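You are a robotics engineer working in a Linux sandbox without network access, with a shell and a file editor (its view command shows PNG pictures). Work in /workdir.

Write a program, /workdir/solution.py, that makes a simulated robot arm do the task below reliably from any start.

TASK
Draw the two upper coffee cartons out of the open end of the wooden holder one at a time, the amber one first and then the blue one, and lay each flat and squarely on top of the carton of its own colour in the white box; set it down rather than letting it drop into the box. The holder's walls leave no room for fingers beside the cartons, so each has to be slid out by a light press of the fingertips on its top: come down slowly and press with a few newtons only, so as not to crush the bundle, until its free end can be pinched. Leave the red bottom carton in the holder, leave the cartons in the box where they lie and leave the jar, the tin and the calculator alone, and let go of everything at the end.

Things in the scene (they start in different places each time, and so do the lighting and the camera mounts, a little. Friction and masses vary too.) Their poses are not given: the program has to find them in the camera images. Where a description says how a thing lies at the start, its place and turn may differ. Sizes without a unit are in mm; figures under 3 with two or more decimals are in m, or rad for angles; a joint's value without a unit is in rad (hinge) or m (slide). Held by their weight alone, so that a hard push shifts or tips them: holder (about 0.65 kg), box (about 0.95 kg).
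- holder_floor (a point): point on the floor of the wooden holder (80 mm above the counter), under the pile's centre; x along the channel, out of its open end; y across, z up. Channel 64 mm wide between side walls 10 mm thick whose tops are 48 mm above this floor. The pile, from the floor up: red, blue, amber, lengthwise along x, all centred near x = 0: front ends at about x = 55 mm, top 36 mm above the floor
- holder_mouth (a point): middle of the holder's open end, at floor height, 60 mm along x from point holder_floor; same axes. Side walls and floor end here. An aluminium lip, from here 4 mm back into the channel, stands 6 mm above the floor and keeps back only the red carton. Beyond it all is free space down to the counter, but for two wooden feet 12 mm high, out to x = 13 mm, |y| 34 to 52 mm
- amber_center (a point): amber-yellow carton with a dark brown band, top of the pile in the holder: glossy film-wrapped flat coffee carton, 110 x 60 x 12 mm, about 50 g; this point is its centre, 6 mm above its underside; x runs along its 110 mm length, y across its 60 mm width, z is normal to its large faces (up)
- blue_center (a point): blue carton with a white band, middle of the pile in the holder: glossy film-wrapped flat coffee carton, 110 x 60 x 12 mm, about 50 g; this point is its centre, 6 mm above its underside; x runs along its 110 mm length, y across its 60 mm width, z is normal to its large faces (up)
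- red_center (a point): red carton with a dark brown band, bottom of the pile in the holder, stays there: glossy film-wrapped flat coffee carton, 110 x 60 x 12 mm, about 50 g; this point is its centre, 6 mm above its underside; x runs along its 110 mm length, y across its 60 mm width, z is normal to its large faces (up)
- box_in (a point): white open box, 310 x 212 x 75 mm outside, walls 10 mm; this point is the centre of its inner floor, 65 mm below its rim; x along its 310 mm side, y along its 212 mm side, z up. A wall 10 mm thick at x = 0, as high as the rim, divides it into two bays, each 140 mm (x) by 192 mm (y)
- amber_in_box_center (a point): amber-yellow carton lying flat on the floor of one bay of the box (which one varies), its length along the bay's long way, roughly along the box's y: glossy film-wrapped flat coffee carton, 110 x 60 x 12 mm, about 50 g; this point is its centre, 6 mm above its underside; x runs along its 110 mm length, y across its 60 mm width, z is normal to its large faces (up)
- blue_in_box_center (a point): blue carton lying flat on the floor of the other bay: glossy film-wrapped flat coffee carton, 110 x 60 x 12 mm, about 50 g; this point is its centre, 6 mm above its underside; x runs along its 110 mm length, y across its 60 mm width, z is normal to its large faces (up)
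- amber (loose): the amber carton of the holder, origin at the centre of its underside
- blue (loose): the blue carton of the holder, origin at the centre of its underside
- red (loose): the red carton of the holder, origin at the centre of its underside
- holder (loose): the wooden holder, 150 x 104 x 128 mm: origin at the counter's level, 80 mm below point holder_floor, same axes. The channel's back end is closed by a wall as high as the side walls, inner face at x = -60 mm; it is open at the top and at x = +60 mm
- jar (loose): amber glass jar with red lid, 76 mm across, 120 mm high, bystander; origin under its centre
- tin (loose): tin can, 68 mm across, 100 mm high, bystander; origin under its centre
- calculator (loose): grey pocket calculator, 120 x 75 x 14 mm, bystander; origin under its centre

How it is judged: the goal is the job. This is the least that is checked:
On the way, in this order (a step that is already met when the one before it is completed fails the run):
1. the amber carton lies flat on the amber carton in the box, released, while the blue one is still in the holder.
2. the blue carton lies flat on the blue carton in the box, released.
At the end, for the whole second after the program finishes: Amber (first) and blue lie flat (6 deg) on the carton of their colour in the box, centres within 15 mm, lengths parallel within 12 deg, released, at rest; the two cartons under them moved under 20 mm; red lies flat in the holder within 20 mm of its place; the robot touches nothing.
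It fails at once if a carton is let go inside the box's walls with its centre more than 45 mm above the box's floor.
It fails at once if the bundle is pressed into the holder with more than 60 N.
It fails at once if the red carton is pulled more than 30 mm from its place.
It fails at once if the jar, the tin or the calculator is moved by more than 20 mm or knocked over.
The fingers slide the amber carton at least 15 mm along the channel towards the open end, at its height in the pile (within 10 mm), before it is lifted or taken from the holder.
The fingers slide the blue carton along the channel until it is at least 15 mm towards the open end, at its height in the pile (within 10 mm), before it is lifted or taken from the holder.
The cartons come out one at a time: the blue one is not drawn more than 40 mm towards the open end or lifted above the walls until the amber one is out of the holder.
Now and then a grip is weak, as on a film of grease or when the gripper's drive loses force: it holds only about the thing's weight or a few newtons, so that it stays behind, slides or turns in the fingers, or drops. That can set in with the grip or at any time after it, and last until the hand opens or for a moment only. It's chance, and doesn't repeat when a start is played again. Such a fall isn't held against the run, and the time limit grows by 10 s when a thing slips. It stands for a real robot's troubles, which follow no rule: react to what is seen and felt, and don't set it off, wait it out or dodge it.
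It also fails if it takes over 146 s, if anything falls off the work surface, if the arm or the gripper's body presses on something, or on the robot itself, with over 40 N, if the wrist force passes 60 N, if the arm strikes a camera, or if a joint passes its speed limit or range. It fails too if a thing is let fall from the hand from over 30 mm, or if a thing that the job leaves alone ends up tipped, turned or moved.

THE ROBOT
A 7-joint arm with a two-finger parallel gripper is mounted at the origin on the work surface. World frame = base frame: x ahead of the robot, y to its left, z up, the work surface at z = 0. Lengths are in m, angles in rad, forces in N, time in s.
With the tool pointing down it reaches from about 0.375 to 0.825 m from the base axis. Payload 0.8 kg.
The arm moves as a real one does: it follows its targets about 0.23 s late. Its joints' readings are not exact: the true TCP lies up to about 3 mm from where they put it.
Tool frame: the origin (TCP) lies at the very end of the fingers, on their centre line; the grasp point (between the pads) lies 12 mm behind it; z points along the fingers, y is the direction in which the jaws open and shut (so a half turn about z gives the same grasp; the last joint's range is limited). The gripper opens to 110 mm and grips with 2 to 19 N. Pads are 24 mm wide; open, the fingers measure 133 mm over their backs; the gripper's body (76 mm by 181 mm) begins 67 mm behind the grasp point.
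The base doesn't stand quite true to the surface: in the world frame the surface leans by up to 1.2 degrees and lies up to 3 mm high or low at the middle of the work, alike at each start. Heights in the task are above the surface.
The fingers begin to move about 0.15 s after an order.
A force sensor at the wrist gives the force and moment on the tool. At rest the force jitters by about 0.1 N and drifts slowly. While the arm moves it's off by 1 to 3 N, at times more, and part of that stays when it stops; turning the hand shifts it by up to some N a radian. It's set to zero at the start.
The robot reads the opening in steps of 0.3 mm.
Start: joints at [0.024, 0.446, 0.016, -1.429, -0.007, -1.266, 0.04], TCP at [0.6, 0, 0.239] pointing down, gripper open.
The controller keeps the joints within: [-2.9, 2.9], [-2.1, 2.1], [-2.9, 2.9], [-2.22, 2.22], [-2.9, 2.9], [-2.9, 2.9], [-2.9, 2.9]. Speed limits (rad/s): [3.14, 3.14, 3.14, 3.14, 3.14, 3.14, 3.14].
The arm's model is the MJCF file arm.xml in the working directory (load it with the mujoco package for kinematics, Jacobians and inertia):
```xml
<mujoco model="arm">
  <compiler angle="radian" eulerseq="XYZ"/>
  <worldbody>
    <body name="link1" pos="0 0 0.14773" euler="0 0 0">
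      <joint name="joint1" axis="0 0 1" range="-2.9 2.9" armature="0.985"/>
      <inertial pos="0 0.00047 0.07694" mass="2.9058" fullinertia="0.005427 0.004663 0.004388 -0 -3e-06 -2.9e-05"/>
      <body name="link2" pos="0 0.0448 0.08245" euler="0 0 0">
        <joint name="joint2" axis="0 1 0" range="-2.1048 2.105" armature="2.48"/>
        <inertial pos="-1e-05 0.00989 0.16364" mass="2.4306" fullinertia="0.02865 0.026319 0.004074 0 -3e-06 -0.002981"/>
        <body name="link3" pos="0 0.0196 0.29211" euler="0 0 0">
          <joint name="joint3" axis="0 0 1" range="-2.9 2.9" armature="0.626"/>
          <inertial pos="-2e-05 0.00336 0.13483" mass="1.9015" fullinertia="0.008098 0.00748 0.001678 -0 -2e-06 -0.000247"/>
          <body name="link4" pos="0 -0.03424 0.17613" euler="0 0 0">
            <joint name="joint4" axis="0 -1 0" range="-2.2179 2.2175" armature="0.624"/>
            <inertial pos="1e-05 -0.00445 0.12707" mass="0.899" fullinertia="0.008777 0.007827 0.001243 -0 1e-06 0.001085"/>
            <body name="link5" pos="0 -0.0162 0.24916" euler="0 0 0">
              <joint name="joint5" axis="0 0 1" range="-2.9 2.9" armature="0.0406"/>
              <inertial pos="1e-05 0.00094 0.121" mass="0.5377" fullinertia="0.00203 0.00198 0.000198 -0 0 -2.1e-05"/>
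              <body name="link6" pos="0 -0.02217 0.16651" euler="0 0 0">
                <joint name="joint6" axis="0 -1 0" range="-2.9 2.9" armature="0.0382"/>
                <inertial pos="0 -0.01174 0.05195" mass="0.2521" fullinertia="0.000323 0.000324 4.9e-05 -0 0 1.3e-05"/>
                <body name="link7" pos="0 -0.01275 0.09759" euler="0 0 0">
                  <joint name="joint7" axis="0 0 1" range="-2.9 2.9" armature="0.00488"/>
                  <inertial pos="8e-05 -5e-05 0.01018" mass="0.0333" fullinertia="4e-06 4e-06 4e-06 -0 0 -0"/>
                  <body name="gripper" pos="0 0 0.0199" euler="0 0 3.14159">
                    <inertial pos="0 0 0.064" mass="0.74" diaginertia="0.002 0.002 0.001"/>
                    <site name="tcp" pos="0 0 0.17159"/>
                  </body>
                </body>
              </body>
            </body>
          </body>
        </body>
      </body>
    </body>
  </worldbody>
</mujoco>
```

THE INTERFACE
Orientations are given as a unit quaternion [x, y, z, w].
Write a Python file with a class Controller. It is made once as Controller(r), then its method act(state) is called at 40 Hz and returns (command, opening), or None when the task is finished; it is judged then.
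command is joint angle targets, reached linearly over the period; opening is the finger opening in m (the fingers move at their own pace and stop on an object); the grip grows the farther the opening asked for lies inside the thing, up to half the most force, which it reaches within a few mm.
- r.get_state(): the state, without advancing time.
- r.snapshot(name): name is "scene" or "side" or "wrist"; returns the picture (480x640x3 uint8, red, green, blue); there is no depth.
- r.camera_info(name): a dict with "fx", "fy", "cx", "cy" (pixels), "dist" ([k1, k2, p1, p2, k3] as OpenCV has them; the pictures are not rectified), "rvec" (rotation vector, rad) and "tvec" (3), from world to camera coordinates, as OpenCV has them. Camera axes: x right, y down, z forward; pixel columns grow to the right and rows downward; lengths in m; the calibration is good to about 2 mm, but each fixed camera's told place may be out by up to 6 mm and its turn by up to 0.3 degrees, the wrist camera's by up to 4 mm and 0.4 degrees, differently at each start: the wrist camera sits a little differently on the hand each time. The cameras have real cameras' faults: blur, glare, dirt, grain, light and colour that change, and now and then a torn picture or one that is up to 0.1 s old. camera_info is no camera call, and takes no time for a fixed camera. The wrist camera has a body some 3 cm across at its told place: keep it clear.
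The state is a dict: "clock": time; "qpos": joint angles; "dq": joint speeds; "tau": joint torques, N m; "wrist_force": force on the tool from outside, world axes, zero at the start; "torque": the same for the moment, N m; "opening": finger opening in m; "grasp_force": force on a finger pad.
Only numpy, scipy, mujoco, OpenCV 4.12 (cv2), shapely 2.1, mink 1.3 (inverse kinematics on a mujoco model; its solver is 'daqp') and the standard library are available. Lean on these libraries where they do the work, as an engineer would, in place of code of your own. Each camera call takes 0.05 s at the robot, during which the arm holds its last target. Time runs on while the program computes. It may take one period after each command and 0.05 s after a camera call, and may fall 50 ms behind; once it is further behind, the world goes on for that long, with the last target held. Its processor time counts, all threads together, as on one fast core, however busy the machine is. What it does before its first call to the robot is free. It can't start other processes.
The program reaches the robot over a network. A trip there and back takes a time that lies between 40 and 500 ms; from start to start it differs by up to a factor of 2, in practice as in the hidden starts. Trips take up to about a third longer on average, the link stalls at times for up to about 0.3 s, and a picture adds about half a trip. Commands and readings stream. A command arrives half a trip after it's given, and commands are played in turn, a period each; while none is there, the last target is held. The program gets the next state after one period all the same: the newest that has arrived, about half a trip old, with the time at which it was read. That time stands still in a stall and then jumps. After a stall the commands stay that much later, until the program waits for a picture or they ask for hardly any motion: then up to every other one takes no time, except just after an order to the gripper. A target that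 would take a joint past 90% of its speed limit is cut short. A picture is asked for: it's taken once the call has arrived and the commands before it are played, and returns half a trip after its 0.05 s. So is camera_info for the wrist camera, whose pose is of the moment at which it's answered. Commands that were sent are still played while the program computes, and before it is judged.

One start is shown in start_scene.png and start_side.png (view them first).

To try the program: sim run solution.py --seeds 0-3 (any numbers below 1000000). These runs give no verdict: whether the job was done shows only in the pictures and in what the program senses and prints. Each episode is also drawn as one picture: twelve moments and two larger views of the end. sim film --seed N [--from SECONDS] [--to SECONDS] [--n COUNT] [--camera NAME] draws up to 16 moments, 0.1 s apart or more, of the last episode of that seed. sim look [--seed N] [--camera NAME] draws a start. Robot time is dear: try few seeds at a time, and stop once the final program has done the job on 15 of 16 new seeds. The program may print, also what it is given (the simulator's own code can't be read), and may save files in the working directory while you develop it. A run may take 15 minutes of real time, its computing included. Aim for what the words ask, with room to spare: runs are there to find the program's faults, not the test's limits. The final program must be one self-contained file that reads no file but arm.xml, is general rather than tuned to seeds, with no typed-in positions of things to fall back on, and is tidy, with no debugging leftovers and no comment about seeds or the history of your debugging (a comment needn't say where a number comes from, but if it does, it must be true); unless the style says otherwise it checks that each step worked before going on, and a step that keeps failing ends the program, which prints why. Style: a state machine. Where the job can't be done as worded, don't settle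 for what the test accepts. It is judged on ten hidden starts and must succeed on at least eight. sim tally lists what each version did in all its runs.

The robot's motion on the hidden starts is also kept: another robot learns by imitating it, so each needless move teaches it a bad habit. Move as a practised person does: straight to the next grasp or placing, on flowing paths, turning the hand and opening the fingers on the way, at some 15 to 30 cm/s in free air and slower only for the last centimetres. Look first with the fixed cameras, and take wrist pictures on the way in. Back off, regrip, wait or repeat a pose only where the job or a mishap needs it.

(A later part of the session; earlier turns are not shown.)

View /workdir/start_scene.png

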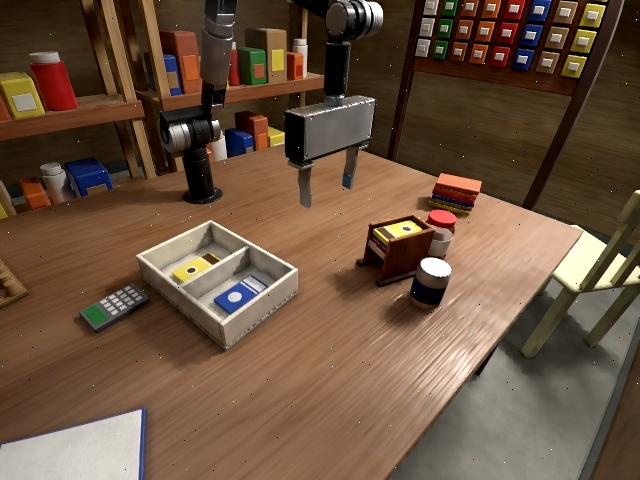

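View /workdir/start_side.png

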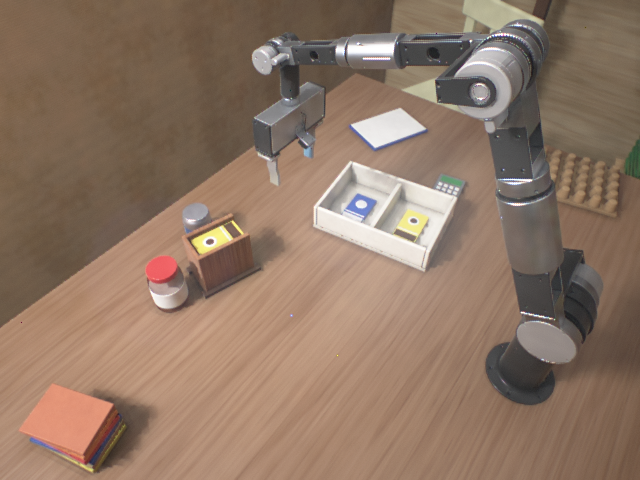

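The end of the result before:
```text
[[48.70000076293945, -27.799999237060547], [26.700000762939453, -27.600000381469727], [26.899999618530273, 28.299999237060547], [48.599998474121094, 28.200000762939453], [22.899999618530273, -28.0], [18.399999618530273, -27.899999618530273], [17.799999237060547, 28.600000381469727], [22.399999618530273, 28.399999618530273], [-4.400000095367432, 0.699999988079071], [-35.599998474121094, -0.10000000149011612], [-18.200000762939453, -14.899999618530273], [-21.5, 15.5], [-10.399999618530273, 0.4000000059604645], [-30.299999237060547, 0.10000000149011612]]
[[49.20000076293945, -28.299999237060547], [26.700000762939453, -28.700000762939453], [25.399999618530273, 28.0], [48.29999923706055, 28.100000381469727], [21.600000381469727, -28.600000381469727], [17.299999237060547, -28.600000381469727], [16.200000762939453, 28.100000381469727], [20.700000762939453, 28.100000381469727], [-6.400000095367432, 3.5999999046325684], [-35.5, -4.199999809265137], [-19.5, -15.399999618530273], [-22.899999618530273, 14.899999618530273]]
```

```bash
cd /workdir; cat > vis.py <<'E'
import cv2
import numpy as np
from scipy.optimize import least_squares
from scipy.spatial.transform import Rotation

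cv2.setNumThreads(1)

LENGTH, WIDTH, THICK = 0.110, 0.060, 0.012
BAND, STRIPE, PRINT_HALF_WIDTH = (0.0264, 0.0484), (0.0176, 0.0220), 0.0282
DISC_X, DISC_RADIUS = -0.0198, 0.0155
TINT = {"amber": (-1.0, 2.0, -1.0), "blue": (-1.0, 0.0, 1.0)}


def frame(position=(0, 0, 0), yaw=0.0, pitch=0.0, roll=0.0):
    pose = np.eye(4)
    pose[:3, :3] = Rotation.from_euler("ZYX", [yaw, pitch, roll]).as_matrix()
    pose[:3, 3] = position
    return pose

def shift(x=0.0, y=0.0, z=0.0):
    pose = np.eye(4)
    pose[:3, 3] = x, y, z
    return pose

def twist(step):
    pose = shift(*step[:3])
    pose[:3, :3] = cv2.Rodrigues(np.array(step[3:], float))[0]
    return pose

def apply(pose, points):
    return np.asarray(points) @ pose[:3, :3].T + pose[:3, 3]

def heading(pose):
    return np.arctan2(pose[1, 0], pose[0, 0])

def wrap(a, period=2*np.pi):
    return (a + period/2) % period - period/2

class View:
    def __init__(self, picture, info, pose=None):
        self.K = np.array([[info["fx"], 0, info["cx"]], [0, info["fy"], info["cy"]], [0, 0, 1]])
        self.rgb = cv2.undistort(cv2.medianBlur(picture, 3), self.K, np.asarray(info["dist"])).astype(np.float32)
        self.pose = np.linalg.inv(twist(np.r_[info["tvec"], info["rvec"]])) if pose is None else pose
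        self.tints = {}

    def tint(self, colour):
        if colour not in self.tints:
            self.tints[colour] = cv2.GaussianBlur(self.rgb @ np.float32(TINT[colour]), (0, 0), 0.7)
        return self.tints[colour]

    def matrix(self):
        return self.K @ np.linalg.inv(self.pose)[:3]

    def project(self, points):
        h = apply(self.matrix(), points)
        return h[..., :2] / h[..., 2:]

    def rectify(self, image, plane, half, cell):
        nx, ny = (int(round(h / cell)) for h in half)
        grid = np.array([[cell, 0, -nx * cell], [0, cell, -ny * cell], [0, 0, 0], [0, 0, 1]])
        return cv2.warpPerspective(image, self.matrix() @ plane @ grid, (2 * nx + 1, 2 * ny + 1),
                                   flags=cv2.INTER_LINEAR | cv2.WARP_INVERSE_MAP)

def carton_template(cell, yaw=0.0, half=(0.061,0.036)):
    nx, ny = (int(round(h / cell)) for h in half)
    u, v = np.meshgrid((np.arange(3*(2*nx+1))-3*nx-1)*cell/3, (np.arange(3*(2*ny+1))-3*ny-1)*cell/3)
    x, y = u*np.cos(yaw)+v*np.sin(yaw), v*np.cos(yaw)-u*np.sin(yaw)
    body = (abs(x) < LENGTH/2) & (abs(y) < WIDTH/2) & (np.hypot(x-DISC_X, y) > DISC_RADIUS)
    for a, b in (BAND, STRIPE):
        body &= ~((x > a) & (x < b) & (abs(y) < PRINT_HALF_WIDTH))
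    return cv2.resize(body.astype(np.float32), (2*nx+1, 2*ny+1), interpolation=cv2.INTER_AREA)

def correlate(image, template, floor=6.0):
    t = template - template.mean()
    t /= np.linalg.norm(t)
    h, w = t.shape
    crop = np.s_[h//2:image.shape[0]-h//2, w//2:image.shape[1]-w//2]
    var = (cv2.blur(image*image, (w, h)) - cv2.blur(image, (w, h))**2)[crop]
    return cv2.matchTemplate(image, t, cv2.TM_CCORR) / np.sqrt((np.maximum(var,0) + floor**2) * t.size)

def segment(a, b, normal, n):
    s = (np.arange(n)[:, None] + 0.5) / n
    return np.hstack([np.array(a)*(1-s) + np.array(b)*s, np.tile(normal, (n, 1))])

def print_edges():
    w = PRINT_HALF_WIDTH - 0.002
    rows = []
    for a, b in (BAND, STRIPE):
        rows += [segment((a,-w,0),(a,w,0),(-1,0,0),12), segment((b,-w,0),(b,w,0),(1,0,0),12)]
    ang = np.linspace(0, 2*np.pi, 32, endpoint=False)
    n = np.c_[np.cos(ang), np.sin(ang), 0*ang]
    rows.append(np.hstack([n*DISC_RADIUS + (DISC_X,0,0), n]))
    return np.vstack(rows)
PRINT = print_edges()

def outline_edges(pose, view):
    eye = apply(np.linalg.inv(pose), view.pose[:3,3])
    rows=[]
    l,w=LENGTH/2,WIDTH/2
    for s in (-1,1):
        z = -THICK if s*eye[0] > l else 0
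        rows.append(segment((s*l,-w+.003,z),(s*l,w-.003,z),(-s,0,0),8))
        z = -THICK if s*eye[1] > w else 0
        rows.append(segment((-l+.003,s*w,z),(STRIPE[0]-.003,s*w,z),(0,-s,0),12))
    return np.vstack(rows)

def find_edges(view, image, pose, edges, reach):
    at = view.project(apply(pose, edges[:, :3]))
    inward = view.project(apply(pose, edges[:, :3] + 1e-3*edges[:, 3:])) - at
    along = view.project(apply(pose, edges[:, :3] + 1e-3*np.cross(edges[:, 3:], (0,0,1)))) - at
    normal = along[:, ::-1] * (1,-1) / np.linalg.norm(along, axis=1, keepdims=True)
    normal *= np.sign(np.sum(normal*inward, axis=1, keepdims=True))
    steps = np.arange(-reach-1, reach+1.01, 0.5)
    grid = (at[:, None] + steps[None, :, None]*normal[:, None]).astype(np.float32)
    profile = cv2.remap(image, grid, None, cv2.INTER_LINEAR, borderMode=cv2.BORDER_REPLICATE)
    slope = profile[:, 2:] - profile[:, :-2]
    k = np.argmax(slope[:, 1:-1], axis=1) + 1
    a, b, c = (slope[np.arange(len(k)), k+d] for d in (-1, 0, 1))
    offset = steps[k+1] + 0.25*np.clip((a-c)/np.minimum(a-2*b+c, -1e-6), -1, 1)
    inside = np.all((at > 3) & (at < (636, 476)), axis=1)
    good = inside & (b >= a) & (b >= c) & (b > max(2.5, 0.25*np.percentile(b, 80)))
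    return at + offset[:, None]*normal, normal, good, offset

def refine(pose, sights, slack, reaches=(4,3,2)):
    """sights: (view, image, edges)"""
    step = np.zeros(6)
    for reach in reaches:
        found = [find_edges(v, im, pose @ twist(step), e, reach) for v, im, e in sights]
        def misfit(s):
            moved = pose @ twist(s*slack)
            return np.concatenate([np.sum((v.project(apply(moved, e[g,:3])) - at[g])*n[g], axis=1) for (v,_,e),(at,n,g,_) in zip(sights,found)] + [0.5*s]*4)
        step = least_squares(misfit, step/slack, loss="soft_l1", f_scale=0.5, max_nfev=6).x*slack
    pose = pose @ twist(step)
    found = [find_edges(v, im, pose, e, 3) for v, im, e in sights]
    return pose, [g & (abs(o) < 1.0) for _,_,g,o in found], found

def survey(views, colour, height, cell=0.004):
    plane = shift(0.58, 0, height)
    maps = [v.rectify(v.tint(colour), plane, (0.38, 0.58), cell) for v in views]
    best = (-1,)
    for yaw in np.radians(np.arange(0, 360, 10)):
        t = carton_template(cell, yaw, (0.064,0.064))
        sc = sum(cv2.dilate(np.maximum(correlate(m, t),0), np.ones((5,5),np.uint8)) for m in maps)/len(maps)
        sc = cv2.blur(sc,(3,3))
        _, s, _, at = cv2.minMaxLoc(sc)
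        if s > best[0]:
            xy = (np.array(at) - np.array(sc.shape[::-1])//2)*cell
            best = s, plane @ frame((*xy,0), yaw)
    return best

def match(view, colour, guesses, reach, cell=0.0015):
    t = carton_template(cell)
    best = (-1,)
    for g in guesses:
        sc = correlate(view.rectify(view.tint(colour), g, (0.061+reach, 0.036+reach), cell), t)
        _, s, _, at = cv2.minMaxLoc(sc)
        if s > best[0]:
            best = s, g @ shift(*(np.array(at) - np.array(sc.shape[::-1])//2)*cell)
    return best
E
cat > t1.py <<'E'
from vis import *
import pickle,glob,time
np.set_printoptions(precision=1,suppress=True,linewidth=160)
D=[pickle.load(open(f,'rb')) for f in sorted(glob.glob('data/start*'))]
rows=[]
for d in D:
    V={c:View(d[c],d[c+'_info']) for c in('scene','side','wrist')}
    row=[]
    for col,h in(('amber',.116),('amber',.022),('blue',.022)):
        t=time.time();s,P=survey([V['scene'],V['side']],col,h);t=time.time()-t
        o=f'{col:5} {h} {s:.2f} {P[:2,3]*1e3} {np.degrees(heading(P)):.0f} t{t:.2f}'
        for c,v in V.items():
            s,Q=match(v,col,[P@frame(yaw=a) for a in np.radians(np.arange(-12,13,4))],0.02)
            Q,g,f=refine(Q,[(v,v.tint(col),np.vstack([PRINT,outline_edges(Q,v)]))],np.array([.005,.005,.01 if c=='wrist' else 1e-4,1e-3,1e-3,.1]))
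            o+=f' | {s:.2f} {g[0].mean():.2f} {Q[:3,3]*1e3} {np.degrees(heading(Q)):.1f}'
            row.append(v.rectify(v.rgb,Q,(.08,.05),.001))
        print(o)
    rows.append(np.hstack(row))
cv2.imwrite('m.png',np.vstack(rows)[:,:,::-1])
E
python t1.py
```

View /workdir/m.png

```text
amber 0.116 0.81 [532. 128.] -130 t0.15 | 0.65 0.57 [523.8 129.8 116. ] -133.3 | 0.86 0.87 [535.8 127.3 116. ] -133.2 | 0.64 0.53 [530.8 123.7 115.4] -134.5
amber 0.022 0.87 [ 492. -212.] 80 t0.08 | 0.79 0.55 [ 482.1 -208.1   22. ] 83.2 | 0.83 0.63 [ 498.5 -213.6   22. ] 84.0 | 0.82 0.75 [ 488.3 -212.8   27.4] 82.5
blue  0.022 0.87 [ 640. -228.] 80 t0.10 | 0.81 0.86 [ 633.5 -224.1   22. ] 82.6 | 0.77 0.55 [ 648.6 -229.4   22. ] 83.7 | 0.88 0.86 [ 637.5 -229.7   27.7] 81.9
amber 0.116 0.73 [412. 268.] -80 t0.08 | 0.42 0.33 [411.8 265.6 116. ] -77.4 | 0.86 0.72 [417.1 272.2 116. ] -79.6 | 0.28 0.15 [430.3 276.6 117.5] -81.2
amber 0.022 0.82 [ 620. -248.] 80 t0.08 | 0.81 0.64 [ 618.5 -244.3   22. ] 81.1 | 0.71 0.49 [ 625.  -251.4   22. ] 82.5 | 0.83 0.86 [ 619.6 -245.7   27.1] 82.0
blue  0.022 0.86 [ 468. -224.] 80 t0.08 | 0.81 0.72 [ 463.3 -220.3   22. ] 85.2 | 0.76 0.61 [ 472.2 -230.7   22. ] 86.8 | 0.76 0.64 [ 463.8 -222.4   25.5] 87.1
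amber 0.116 0.83 [552. 296.] -80 t0.09 | 0.64 0.61 [556.  293.6 116. ] -84.9 | 0.88 0.82 [546.  298.8 116. ] -84.5 | 0.15 0.06 [559.3 291.6 117.4] -87.0
amber 0.022 0.84 [ 540. -128.] 90 t0.08 | 0.81 0.59 [ 543.7 -122.6   22. ] 87.8 | 0.75 0.92 [ 540.5 -125.1   22. ] 87.3 | 0.88 0.79 [ 540.9 -120.8   24.3] 86.7
blue  0.022 0.89 [ 692. -136.] 80 t0.08 | 0.83 0.72 [ 696.7 -132.7   22. ] 80.7 | 0.78 0.73 [ 690.6 -133.5   22. ] 82.8 | 0.90 0.87 [ 692.7 -131.3   23.5] 81.2
amber 0.116 0.77 [484. 228.] -130 t0.08 | 0.61 0.62 [483.2 229.8 116. ] -126.0 | 0.86 0.84 [486.3 223.5 116. ] -124.8 | 0.59 0.47 [494.7 217.8 120.2] -125.0
amber 0.022 0.87 [ 412. -180.] 90 t0.08 | 0.75 0.62 [ 406.7 -173.9   22. ] 88.9 | 0.85 0.70 [ 417.8 -176.    22. ] 89.5 | 0.20 0.16 [ 427.  -178.5   25. ] 87.3
blue  0.022 0.87 [ 564. -180.] 90 t0.08 | 0.80 0.56 [ 566.2 -175.9   22. ] 91.6 | 0.83 0.68 [ 570.1 -175.5   22. ] 92.2 | 0.92 0.86 [ 572.3 -179.8   25.7] 91.5
amber 0.116 0.71 [572. 160.] -130 t0.10 | 0.63 0.50 [574.5 164.2 116. ] -129.9 | 0.77 0.68 [575.1 164.8 116. ] -128.2 | 0.81 0.71 [581.9 164.  112.6] -129.1
amber 0.022 0.77 [592. -68.] 70 t0.08 | 0.75 0.62 [595. -66.  22.] 75.1 | 0.62 0.74 [597.3 -65.8  22. ] 74.5 | 0.89 0.93 [602.3 -68.2  21.3] 73.1
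blue  0.022 0.77 [444. -48.] 80 t0.12 | 0.62 0.50 [443.5 -44.2  22. ] 81.3 | 0.74 0.56 [448.  -45.4  22. ] 81.4 | 0.89 0.96 [452.2 -45.1  22.1] 79.8
amber 0.116 0.83 [640.  96.] -100 t0.14 | 0.72 0.67 [638.2 102.4 116. ] -100.4 | 0.76 0.59 [641.8  97.7 116. ] -99.1 | 0.89 0.69 [646.8  97.3 111.3] -101.0
amber 0.022 0.84 [ 628. -168.] 90 t0.09 | 0.80 0.71 [ 625.8 -163.7   22. ] 90.7 | 0.76 0.57 [ 634.1 -167.3   22. ] 88.4 | 0.91 0.91 [ 634.9 -167.9   21.5] 89.8
blue  0.022 0.85 [ 476. -168.] 100 t0.14 | 0.76 0.59 [ 473.6 -163.1   22. ] 96.2 | 0.79 0.62 [ 485.8 -169.5   22. ] 97.2 | 0.58 0.43 [ 485.4 -166.5   22.5] 96.6
amber 0.116 0.58 [584. 148.] -90 t0.11 | 0.35 0.26 [569.4 150.9 116. ] -88.3 | 0.86 0.81 [585.4 152.7 116. ] -88.9 | 0.88 0.78 [585.2 150.  117.1] -89.8
amber 0.022 0.83 [ 408. -268.] 90 t0.12 | 0.74 0.56 [ 400.3 -263.8   22. ] 93.2 | 0.79 0.61 [ 414.7 -268.5   22. ] 94.3 | 0.63 0.49 [ 408.6 -266.9   26.9] 92.8
blue  0.022 0.86 [ 560. -252.] 100 t0.11 | 0.81 0.78 [ 555.5 -247.3   22. ] 94.0 | 0.78 0.62 [ 567.1 -253.6   22. ] 94.7 | 0.87 0.78 [ 562.9 -249.1   29.3] 93.6
amber 0.116 0.79 [456. 248.] -100 t0.11 | 0.55 0.49 [454.5 254.6 116. ] -100.3 | 0.89 0.79 [459.9 249.  116. ] -96.7 | 0.48 0.27 [462.  247.2 116.6] -99.9
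amber 0.022 0.87 [ 408. -192.] 100 t0.08 | 0.76 0.52 [ 398.6 -187.8   22. ] 99.9 | 0.84 0.82 [ 414.  -195.7   22. ] 101.2 | 0.27 0.17 [ 422.8 -193.7   25.9] 103.3
blue  0.022 0.86 [ 552. -152.] 110 t0.08 | 0.76 0.62 [ 546.7 -147.3   22. ] 106.1 | 0.79 0.58 [ 556.7 -152.5   22. ] 108.8 | 0.89 0.80 [ 553.7 -154.2   24.4] 107.3
amber 0.116 0.83 [592. 144.] -100 t0.08 | 0.75 0.71 [595.6 141.9 116. ] -102.6 | 0.80 0.79 [595.  150.7 116. ] -100.0 | 0.88 0.82 [606.2 135.3 115.1] -102.1
amber 0.022 0.85 [680. -84.] 100 t0.08 | 0.78 0.67 [682.6 -88.2  22. ] 101.0 | 0.79 0.56 [682.9 -76.2  22. ] 101.9 | 0.85 0.92 [691.8 -95.1  24.6] 100.2
blue  0.022 0.85 [ 528. -104.] 100 t0.08 | 0.75 0.58 [ 528.9 -108.6   22. ] 97.2 | 0.79 0.58 [533.5 -99.6  22. ] 97.8 | 0.89 0.93 [ 538.3 -115.2   23.8] 96.7
amber 0.116 0.54 [520. 180.] -90 t0.11 | 0.28 0.50 [523.4 184.8 116. ] -89.3 | 0.84 0.78 [515.9 181.8 116. ] -87.0 | 0.79 0.56 [519.2 191.7 112.7] -88.5
amber 0.022 0.84 [ 476. -160.] 90 t0.15 | 0.73 0.71 [ 478.9 -155.9   22. ] 95.5 | 0.82 0.56 [ 476.1 -165.3   22. ] 93.2 | 0.46 0.34 [ 475.  -153.    28.2] 91.5
blue  0.022 0.85 [ 620. -152.] 100 t0.14 | 0.79 0.68 [ 625. -145.   22.] 92.6 | 0.81 0.70 [ 619.5 -153.9   22. ] 95.2 | 0.91 0.80 [ 619.8 -144.3   26.6] 92.6
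amber 0.116 0.82 [604. 160.] -100 t0.14 | 0.68 0.67 [604.2 162.7 116. ] -104.5 | 0.81 0.67 [605.5 163.8 116. ] -102.7 | 0.89 0.74 [606.1 158.5 112.8] -103.4
amber 0.022 0.85 [ 520. -200.] 110 t0.13 | 0.77 0.38 [ 515.9 -192.3   22. ] 105.1 | 0.79 0.59 [ 524.9 -193.9   22. ] 105.4 | 0.87 0.89 [ 518.3 -197.5   21.8] 104.9
blue  0.022 0.82 [ 368. -220.] 100 t0.13 | 0.70 0.50 [ 360.9 -213.4   22. ] 103.9 | 0.77 0.63 [ 374.1 -217.4   22. ] 102.1 | 0.20 0.18 [ 385.2 -211.4   25.4] 103.4
amber 0.116 0.80 [504. 248.] -130 t0.14 | 0.59 0.47 [500.7 244.9 116. ] -127.3 | 0.89 0.89 [508.9 249.7 116. ] -125.8 | 0.47 0.37 [501.1 251.7 115.7] -126.9
amber 0.022 0.85 [ 600. -212.] 90 t0.13 | 0.79 0.49 [ 593.4 -206.4   22. ] 89.3 | 0.77 0.66 [ 607.5 -210.1   22. ] 92.8 | 0.89 0.89 [ 595.7 -207.4   25.3] 90.9
blue  0.022 0.85 [ 452. -224.] 100 t0.08 | 0.78 0.66 [ 445.1 -218.1   22. ] 92.5 | 0.83 0.72 [ 462.1 -224.3   22. ] 94.2 | 0.66 0.59 [ 448.1 -218.3   25.7] 94.2
[ WARN:0@10.205] global loadsave.cpp:1063 imwrite_ Unsupported depth image for selected encoder is fallbacked to CV_8U.
```

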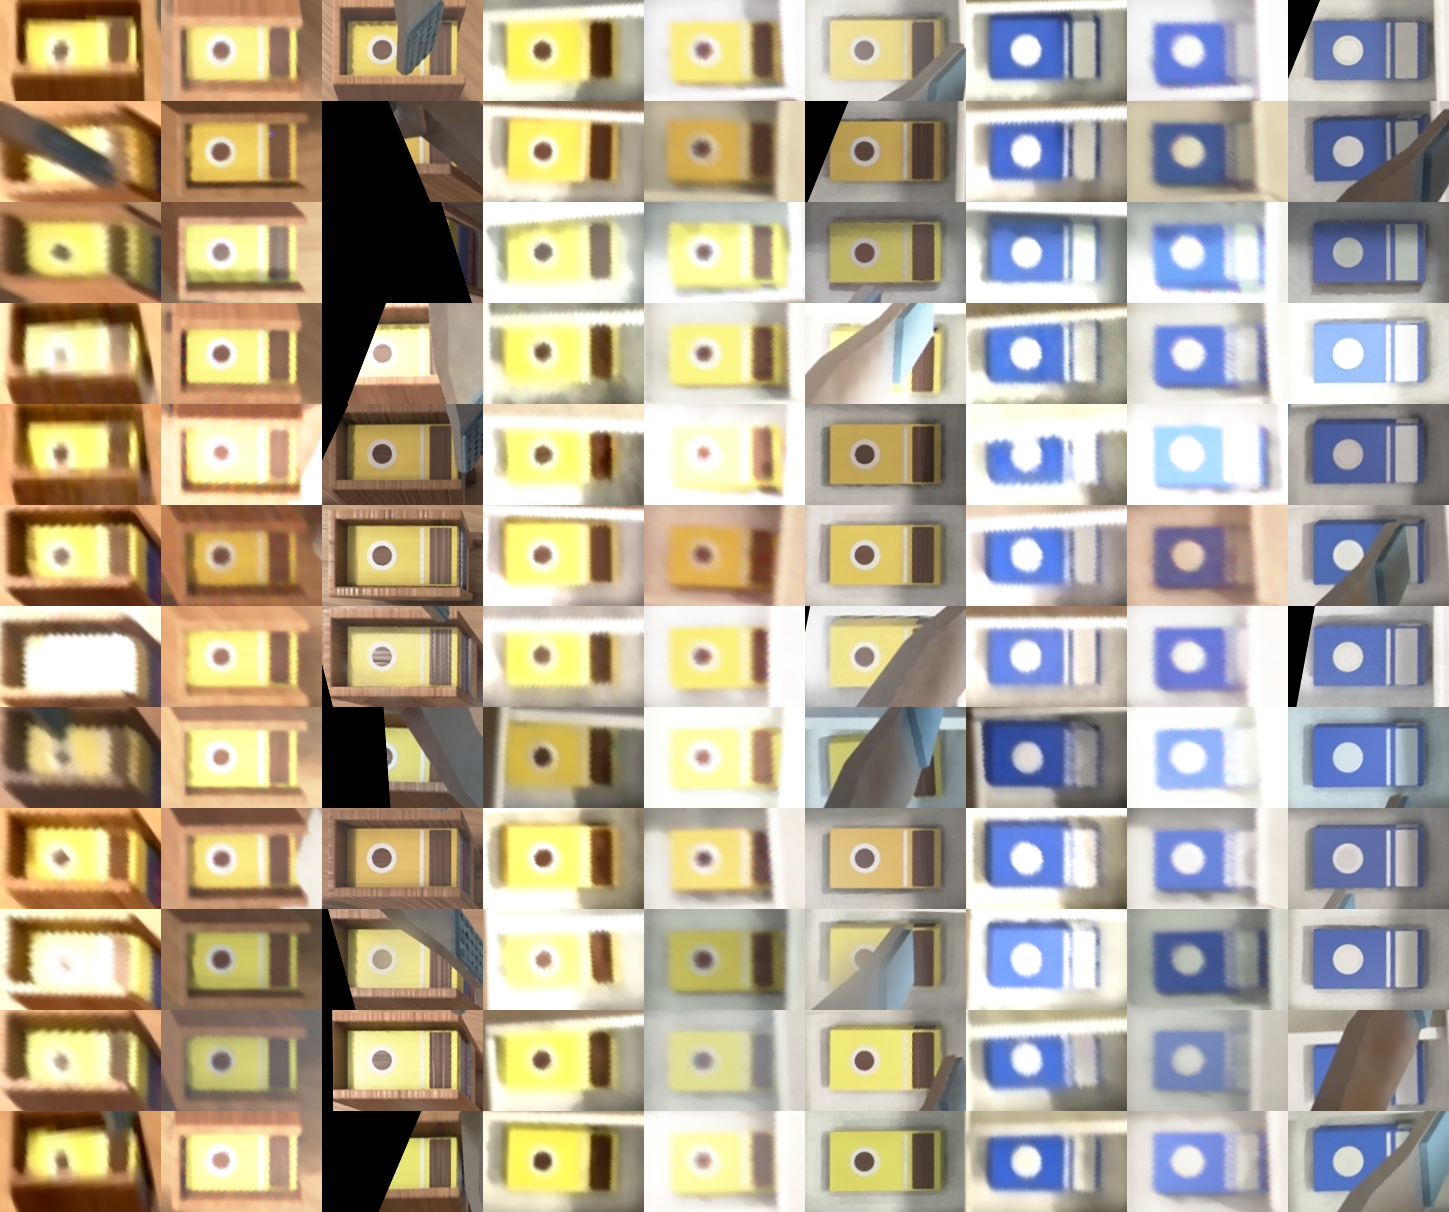

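```bash
cd /workdir; cat > t2.py <<'E'
from vis import *
import pickle,glob,time,mujoco
np.set_printoptions(precision=1,suppress=True,linewidth=160)
D=[pickle.load(open(f,'rb')) for f in sorted(glob.glob('data/start*'))]
m=mujoco.MjModel.from_xml_path('arm.xml');dd=mujoco.MjData(m)
def fk(q):
    dd.qpos[:]=q;mujoco.mj_kinematics(m,dd);T=np.eye(4);T[:3,3]=dd.site_xpos[0];T[:3,:3]=dd.site_xmat[0].reshape(3,3);return T
VS=[]
for d in D:
    v=View(d['wrist'],d['wrist_info']);v.pose=np.linalg.inv(fk(d['s1']['qpos']))@v.pose;VS.append(v)
def hull(v,g,half=.055):
    hx,t0,t1,z0,z1=g;out=[]
    for s in(-1,1):
        a,b=s*(half+t0),s*(half+t1)
        out.append(np.array([(hx,a,z0),(hx,b,z0),(hx,b,z1),(-hx,b,z1),(-hx,a,z1),(-hx,a,z0)]))
    return out
g=np.array([.012,0,.003,-.001,-.029])
rows=[]
for v in VS:
    im=cv2.resize(v.rgb.astype(np.uint8),None,fx=3,fy=3);t=cv2.cvtColor(cv2.resize(np.clip(v.tint('blue')*2+128,0,255).astype(np.uint8),None,fx=3,fy=3),cv2.COLOR_GRAY2RGB)
    for h in hull(v,g): cv2.polylines(im,[np.int32((v.project(h)+.5)*3-.5)],True,(255,0,0))
    rows.append(np.hstack([x[810:1200,a:a+240] for x in(im,t) for a in(360,1230)]))
cv2.imwrite('m.png',np.vstack([np.hstack(rows[i:i+2]) for i in range(0,10,2)])[:,:,::-1])
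E
python t2.py
```

View /workdir/m.png

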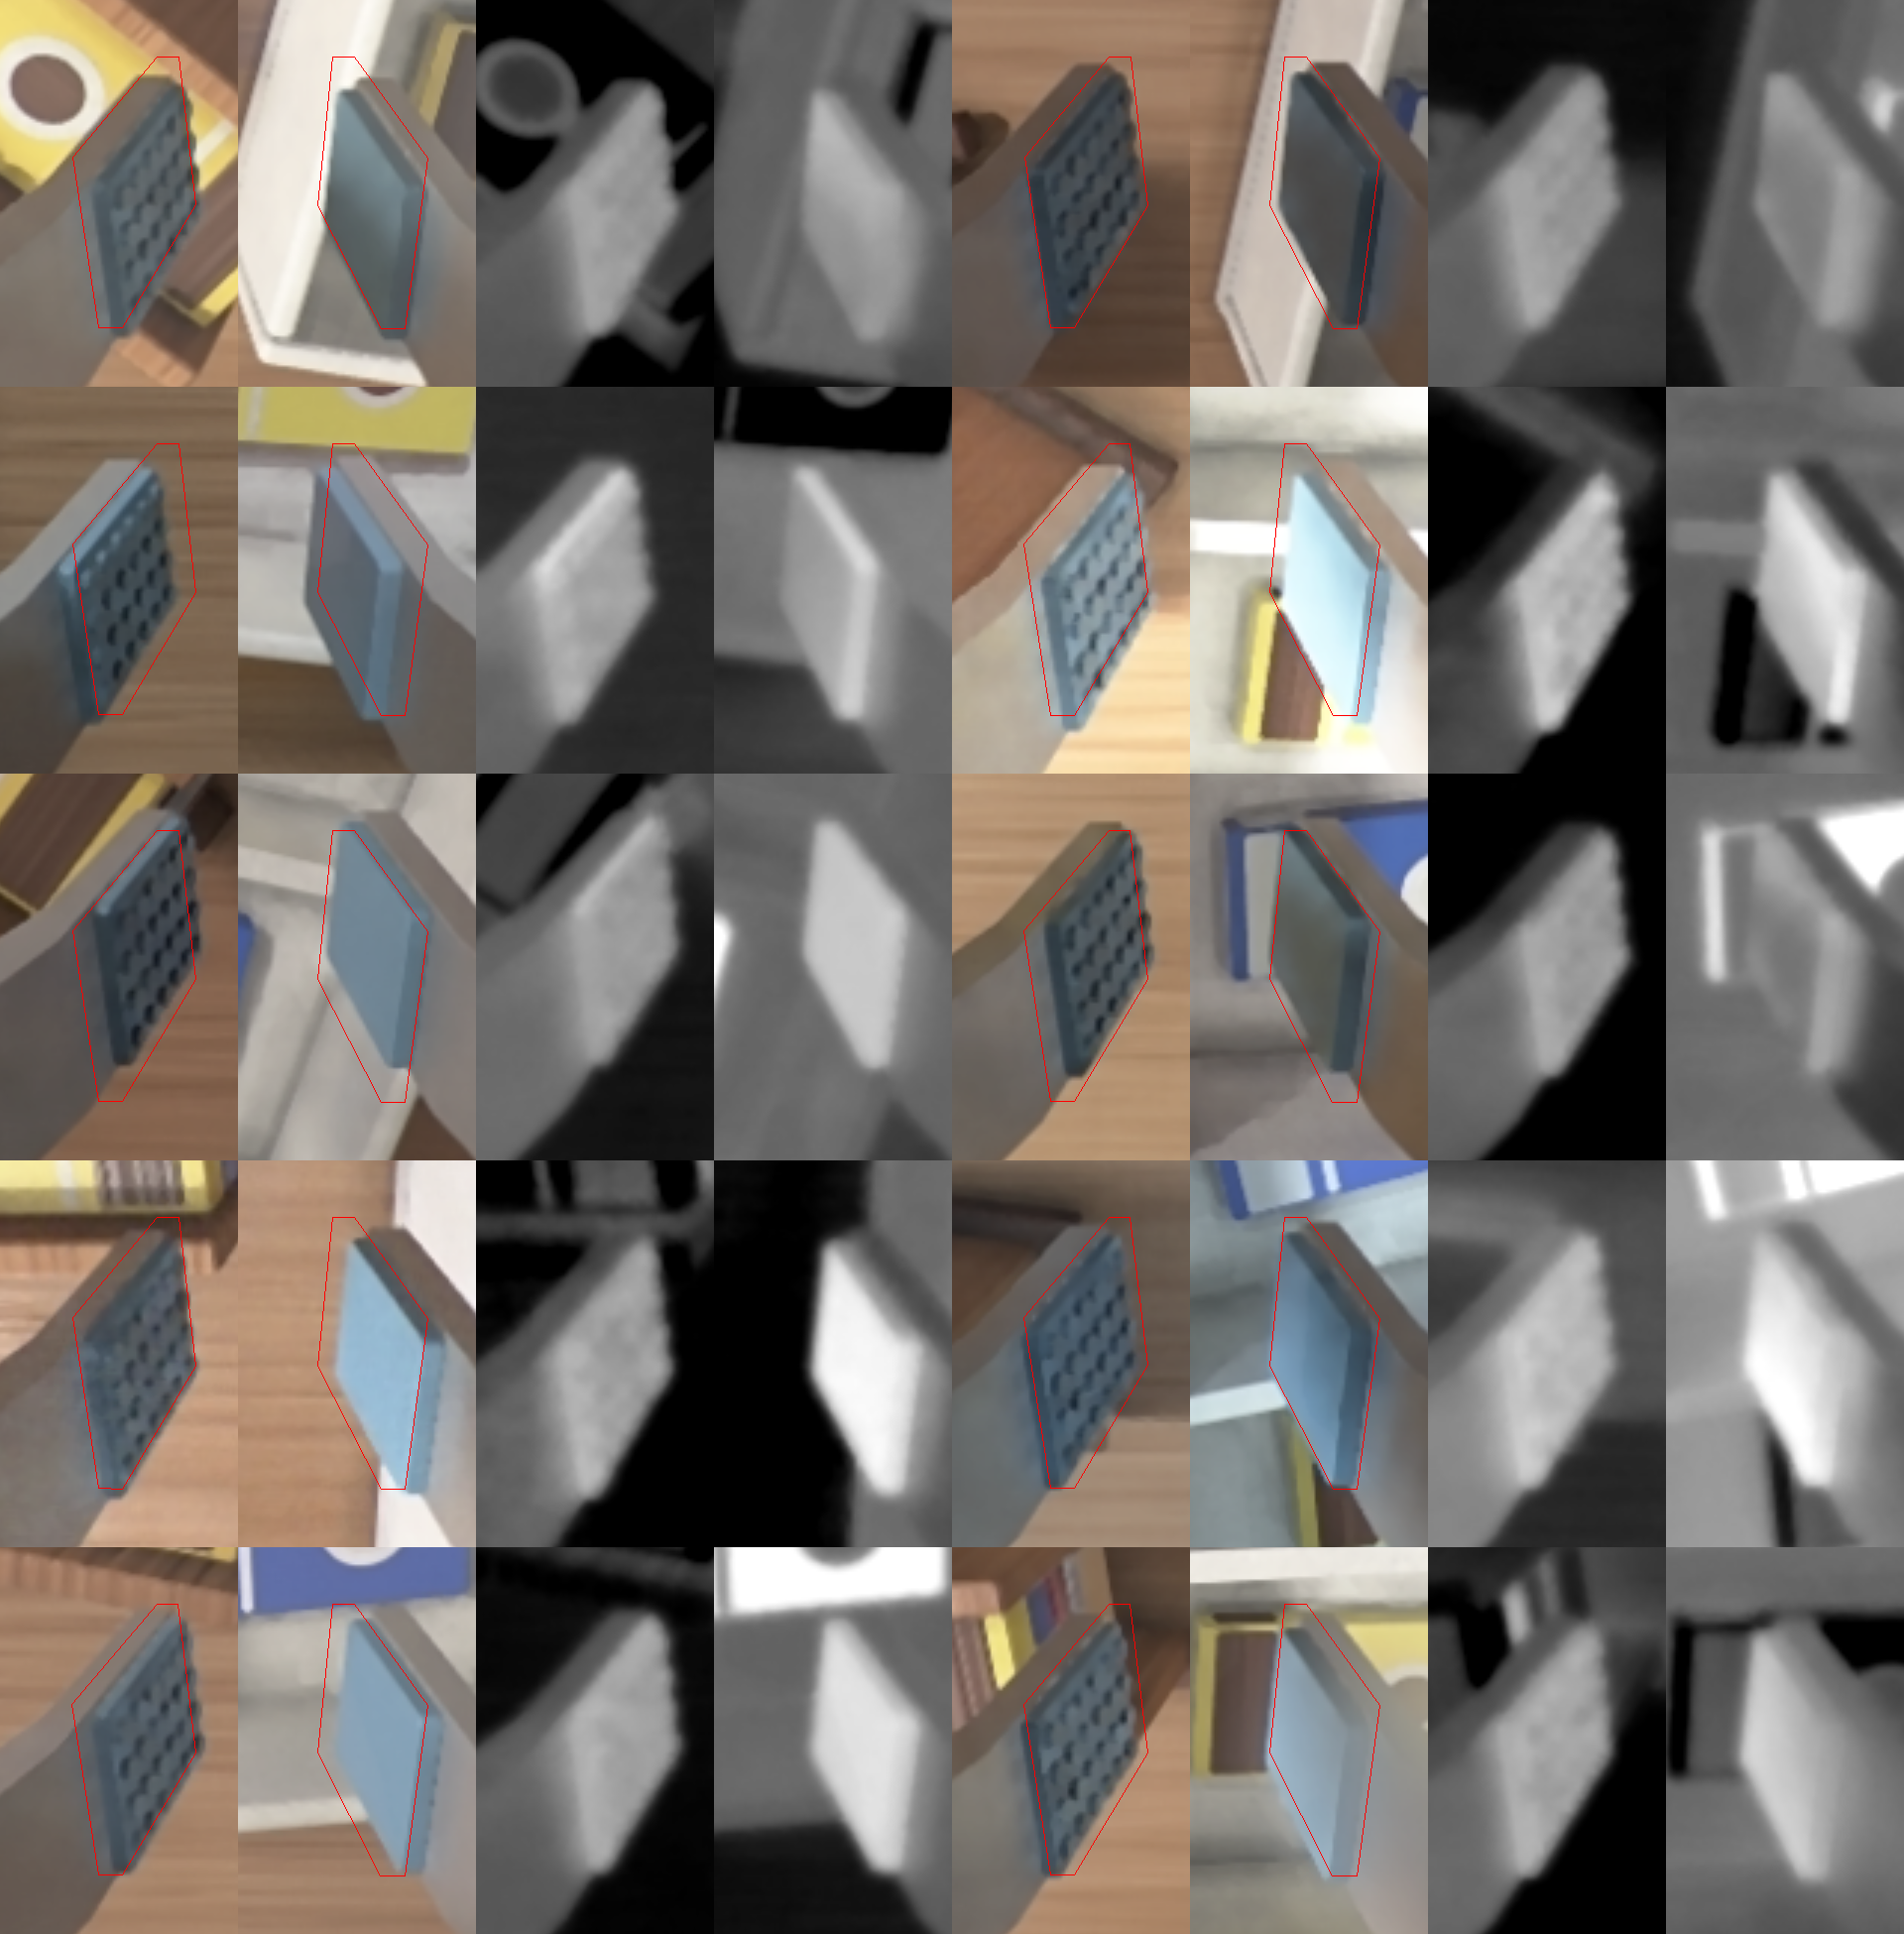

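```bash
cd /workdir; cat >> t2.py <<'E'
def edges(g,half):
    rows=[]
    for s,h in zip((-1,1),hull(None,g,half)):
        if s<0: h=h[::-1]
        for a,b in zip(h,np.roll(h,-1,0)):
            L=np.linalg.norm(b-a)
            if L>.01:
                u=np.linspace(.15,.85,8)[:,None]; rows.append(np.hstack([a+(b-a)*u,np.tile((b-a)/L,(8,1))]))
    return np.vstack(rows)
def fe(view,image,pose,E,reach):
    at=view.project(apply(pose,E[:,:3]));al=view.project(apply(pose,E[:,:3]+1e-3*E[:,3:]))-at
    normal=al[:,::-1]*(-1,1)/np.linalg.norm(al,axis=1,keepdims=True)
    steps = np.arange(-reach-1, reach+1.01, 0.5)
    grid = (at[:, None] + steps[None, :, None]*normal[:, None]).astype(np.float32)
    profile = cv2.remap(image, grid, None, cv2.INTER_LINEAR, borderMode=cv2.BORDER_REPLICATE)
    slope = profile[:, 2:] - profile[:, :-2]
    k = np.argmax(slope[:, 1:-1], axis=1) + 1
    a, b, c = (slope[np.arange(len(k)), k+d] for d in (-1, 0, 1))
    offset = steps[k+1] + 0.25*np.clip((a-c)/np.minimum(a-2*b+c, -1e-6), -1, 1)
    return at+offset[:,None]*normal,normal,(b>=a)&(b>=c)&(b>2.5),offset,slope[:,len(steps)//2-1]
g=np.array([.011,0,.003,-.002,-.026]);T=[]
for v in VS:
    G=[np.array([x,y,0])*1e-3 for x in np.arange(-7,7.1,.5) for y in np.arange(-7,7.1,.5)]
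    sc=[np.clip(fe(v,v.tint('blue'),shift(*t),edges(g,.0548),1)[4],-6,6).mean() for t in G];T.append(G[np.argmax(sc)]);print(max(sc),T[-1]*1e3)
T=np.array(T)
for reach in(5,4,3,3,2):
    F=[fe(v,v.tint('blue'),shift(*t),edges(g,.0548),reach) for v,t in zip(VS,T)]
    def f(x):
        E=edges(x[:5]*1e-3,.0548);TT=x[5:].reshape(-1,3)
        return np.concatenate([np.sum((v.project(E[:,:3]+t*1e-3)-a)*n,1)[k] for v,t,(a,n,k,_,_) in zip(VS,TT,F)]+[TT.ravel()/5,TT.mean(0)[[0,2]]*3])
    x=least_squares(f,np.r_[g,T.ravel()]*1e3,loss='soft_l1',f_scale=.5).x*1e-3;g=x[:5];T=x[5:].reshape(-1,3)
np.set_printoptions(precision=2);print(g*1e3);print(T*1e3,T.mean(0)*1e3);print([round(np.mean(k&(abs(o)<1)),2) for _,_,k,o,_ in F])
print(np.median([o for _,_,k,o,_ in F],0).reshape(-1,8).mean(1))
E
python t2.py
```

```text
4.3647165 [-3.   0.5  0. ]
3.826654 [0.  0.5 0. ]
4.3297834 [-1.5 -2.   0. ]
4.5665026 [-2.  2.  0.]
5.218707 [2.5 1.  0. ]
4.1607704 [0.5 0.5 0. ]
4.399084 [-0.5  1.   0. ]
4.6409464 [-0.5 -0.5  0. ]
4.749985 [0.  1.5 0. ]
4.368987 [-1. -1.  0.]
5.126689 [-2.  -2.5  0. ]
5.144886 [-3.  2.  0.]
[  7.85  -2.03   4.64  -7.85 -25.61]
[[-2.22  0.83  0.56]
 [ 0.93  0.44 -1.82]
 [-0.71 -2.41 -0.55]
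 [-1.44  1.44 -1.08]
 [ 3.66  1.17  1.99]
 [ 1.36  0.54  2.83]
 [ 0.76  1.39 -2.8 ]
 [ 0.7  -0.63 -0.88]
 [ 0.95  1.92 -0.88]
 [-0.   -1.07 -0.5 ]
 [-1.53 -2.12  1.78]
 [-2.41  1.45  1.37]] [0.   0.25 0.  ]
[np.float64(0.81), np.float64(0.83), np.float64(0.84), np.float64(0.89), np.float64(0.95), np.float64(0.73), np.float64(0.95), np.float64(0.84), np.float64(0.98), np.float64(0.86), np.float64(0.81), np.float64(0.91)]
[ 0.12  0.05  0.18 -0.09 -0.11 -0.07 -0.1   0.01]
```

```bash
cd /workdir; sed -i 's/+\[TT.ravel()\/5,/+[x[1:2]*100,TT.ravel()\/5,/' t2.py; python t2.py | tail -15
```

```text
[  8.71  -0.     6.06  -2.29 -22.6 ]
[[-4.96  0.73  0.59]
 [-1.6   0.29 -1.86]
 [-3.32 -2.63 -0.55]
 [-4.13  1.36 -1.14]
 [ 1.19  1.1   2.  ]
 [-1.13  0.41  2.89]
 [-1.86  1.32 -2.94]
 [-1.87 -0.83 -0.89]
 [-1.59  1.84 -0.98]
 [-2.67 -1.22 -0.52]
 [-4.09 -2.33  1.88]
 [-5.14  1.41  1.55]] [-2.6   0.12  0.  ]
[np.float64(0.83), np.float64(0.86), np.float64(0.84), np.float64(0.92), np.float64(1.0), np.float64(0.7), np.float64(0.95), np.float64(0.84), np.float64(0.97), np.float64(0.88), np.float64(0.86), np.float64(0.94)]
[ 0.14  0.02  0.21 -0.   -0.13 -0.15 -0.15 -0.01]
```

```bash
cd /workdir; cat > exp1.py <<'E'
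import sys; sys.path.insert(0,'/workdir')
from vis import *
import mujoco,mink,pickle,time
DT=.025
DOWN=np.diag([1.,-1,-1,1])
class Controller:
    def __init__(s,r):
        s.r=r;s.m=mujoco.MjModel.from_xml_path('arm.xml');s.c=mink.Configuration(s.m);s.k=mink.Configuration(s.m)
        s.st=r.get_state();s.c.update(s.st['qpos'])
        s.task=mink.FrameTask('tcp','site',1.,.5);s.post=mink.PostureTask(s.m,[0,0,.02,0,.02,0,0]);s.post.set_target(s.st['qpos'])
        T=s.fk(s.st['qpos']);s.x=np.r_[T[:3,3],heading(T)];s.open=.11;s.log=[];s.pics=[];s.g=s.run();s.tag=''
    def fk(s,q):
        s.k.update(q);return s.k.get_transform_frame_to_world('tcp','site').as_matrix()
    def act(s,st):
        s.st=st
        try: next(s.g)
        except StopIteration:
            pickle.dump((s.log,s.pics),open(f'/workdir/data/exp_{int(time.time()*1000)}.pkl','wb'));return None
        s.task.set_target(mink.SE3.from_matrix(frame(s.x[:3],s.x[3])@DOWN))
        for _ in range(2): s.c.integrate_inplace(mink.solve_ik(s.c,[s.task,s.post],DT,'daqp',damping=1e-6),DT)
        s.log.append(dict(st,cmd=s.x.copy(),qc=s.c.q.copy(),tcp=s.fk(st['qpos']),tag=s.tag,oc=s.open))
        return s.c.q.copy(),s.open
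    def move(s,x,T):
        a=s.x.copy();n=int(T/DT)
        for i in range(1,n+1):
            u=i/n;s.x=a+(np.array(x)-a)*u**3*(10-15*u+6*u*u);yield
    def wait(s,T):
        for _ in range(int(T/DT)):yield
    def pic(s):
        im=s.r.snapshot('wrist');st=s.r.get_state();T=s.fk(st['qpos']);s.pics.append((s.tag,im,T,st,s.info,s.mount));return View(im,s.info,T@s.mount)
    def see(s,P,col):
        v=s.pic();sc,Q=match(v,col,[P@frame(yaw=a) for a in np.radians(np.arange(-8,9,4))],0.02)
        Q,g,f=refine(Q,[(v,v.tint(col),PRINT)],np.array([.005,.005,.01,1e-3,1e-3,.1]));print(s.tag,sc,g[0].mean(),np.round(Q[:3,3]*1e3,1),np.degrees(heading(Q)));return Q
    def run(s):
        r=s.r;V=[View(r.snapshot(c),r.camera_info(c)) for c in('scene','side')];s.info=r.camera_info('wrist')
        s.mount=np.linalg.inv(s.fk(s.st['qpos']))@np.linalg.inv(twist(np.r_[s.info['tvec'],s.info['rvec']]));s.pic()
        _,A=survey(V,'amber',.116);_,B=survey(V,'blue',.022)
        for y in(-1.57,0,1.57):
            s.tag='cal';yield from s.move([*(B@shift(0,0,.11))[:3,3],y],1.6);yield from s.wait(.5);s.see(B,'blue')
        s.tag='go';yield from s.move([*(B@shift(0,0,.17))[:3,3],0],1.4)
        yield from s.move([*(A@shift(-.025,0,.05))[:3,3],heading(A)],1.8);yield from s.wait(.5);A=s.see(A,'amber');y=heading(A)
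        s.open=0;s.tag='near';yield from s.move([*(A@shift(-.025,0,.007))[:3,3],y],1.2);yield from s.wait(.8)
        f0=s.st['wrist_force'][2];s.tag='press'
        while s.st['wrist_force'][2]-f0<2 and s.x[2]>A[2,3]-.012: s.x[2]-=.003*DT;yield
        s.tag='hold';yield from s.wait(1.2);print(s.st['wrist_force'],f0)
        s.tag='ease'
        for _ in range(80):
            s.x[2]+=np.clip((s.st['wrist_force'][2]-f0-4)*.0002,-.002,.002)*DT;yield
        s.tag='drag';yield from s.move(s.x+np.r_[A[:3,0]*.04,0],1.5);yield from s.wait(.7)
        s.tag='up';yield from s.move(s.x+[0,0,.025,0],.6);s.open=.085
        yield from s.move([*(A@shift(.078,0,.025))[:3,3],y],.9);yield from s.wait(.5);Q=s.see(A@shift(.04),'amber')
        print('moved',(np.linalg.inv(A)@Q)[:3,3])
        s.tag='down';yield from s.move([*(Q@shift(.078-(np.linalg.inv(A)@Q)[0,3],0,-.009))[:3,3],heading(Q)],.9);yield from s.wait(.3)
        s.tag='close';s.open=.045;yield from s.wait(1.5);s.pic()
        s.tag='draw';yield from s.move(s.x+np.r_[Q[:3,0]*.085,0]+[0,0,.003,0],1.2);yield from s.wait(.5);s.pic()
        s.tag='carry';yield from s.move([*(B@shift(-.034,0,.09))[:3,3],heading(B)-np.pi],1.6);yield from s.wait(.5);s.pic()
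        s.tag='lower';yield from s.move(s.x-[0,0,.073,0],1.2);yield from s.wait(.8);f0=s.st['wrist_force'][2];s.tag='set'
        while s.st['wrist_force'][2]-f0<2 and s.x[2]>.01: s.x[2]-=.005*DT;yield
        yield from s.wait(.8);s.tag='open';s.open=.075;yield from s.wait(1.);yield from s.move(s.x+[0,0,.08,0],.8);yield from s.wait(.5);s.pic()
E
sim run exp1.py --seeds 4-5
```

```text
seed 4: ran (48.75 s, 0.14 s of it while the program computed)
  peaks (forces smoothed over 0.04 s; joint_speed as a share of its limit): {'wrist_N': 18.28, 'joint_speed': 0.72}
  printed:
    cal 0.9080979228019714 0.925 [ 486.3 -168.1   23.5] 96.00898484646848
    cal 0.9232196807861328 0.8625 [ 487.1 -168.    24.4] 96.28425914348232
    cal 0.9243311285972595 0.875 [ 487.5 -167.1   26.2] 96.48128735458755
    go 0.8873251080513 0.6875 [646.2  97.1 114.7] -100.68416376285113
    [-1.27330504  3.68319848  9.27222054] 0.2868836082484313
    up 0.8953187465667725 0.7875 [639.5  59.7 115. ] -100.59661879901829
    moved [0.03796694 0.00033996 0.00027557]
seed 5: ran (45.14 s, 0.51 s of it while the program computed)
  peaks (forces smoothed over 0.04 s; joint_speed as a share of its limit): {'wrist_N': 17.56, 'joint_speed': 0.85}
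  printed:
    cal 0.9343830943107605 0.85 [449.8 -47.8  23.5] 79.64844695293976
    cal 0.9374544024467468 0.8625 [453.8 -46.9  24.9] 79.83448433660732
    cal 0.9345331788063049 0.825 [453.  -42.9  26.1] 79.8674916163589
    go 0.8823336362838745 0.675 [574.7 164.8 115.3] -129.01604909517684
    [ 0.73363853 -3.60254475  8.61506652] 0.042886201028739634
    up 0.9060660004615784 0.575 [550.8 136.5 116. ] -128.91087706439828
    moved [ 0.03698147 -0.00073574  0.00065874]
seed 4 drawn, picture: /workdir/pics/film_14_4.png
seed 5 drawn, picture: /workdir/pics/film_14_5.png
2 run
```

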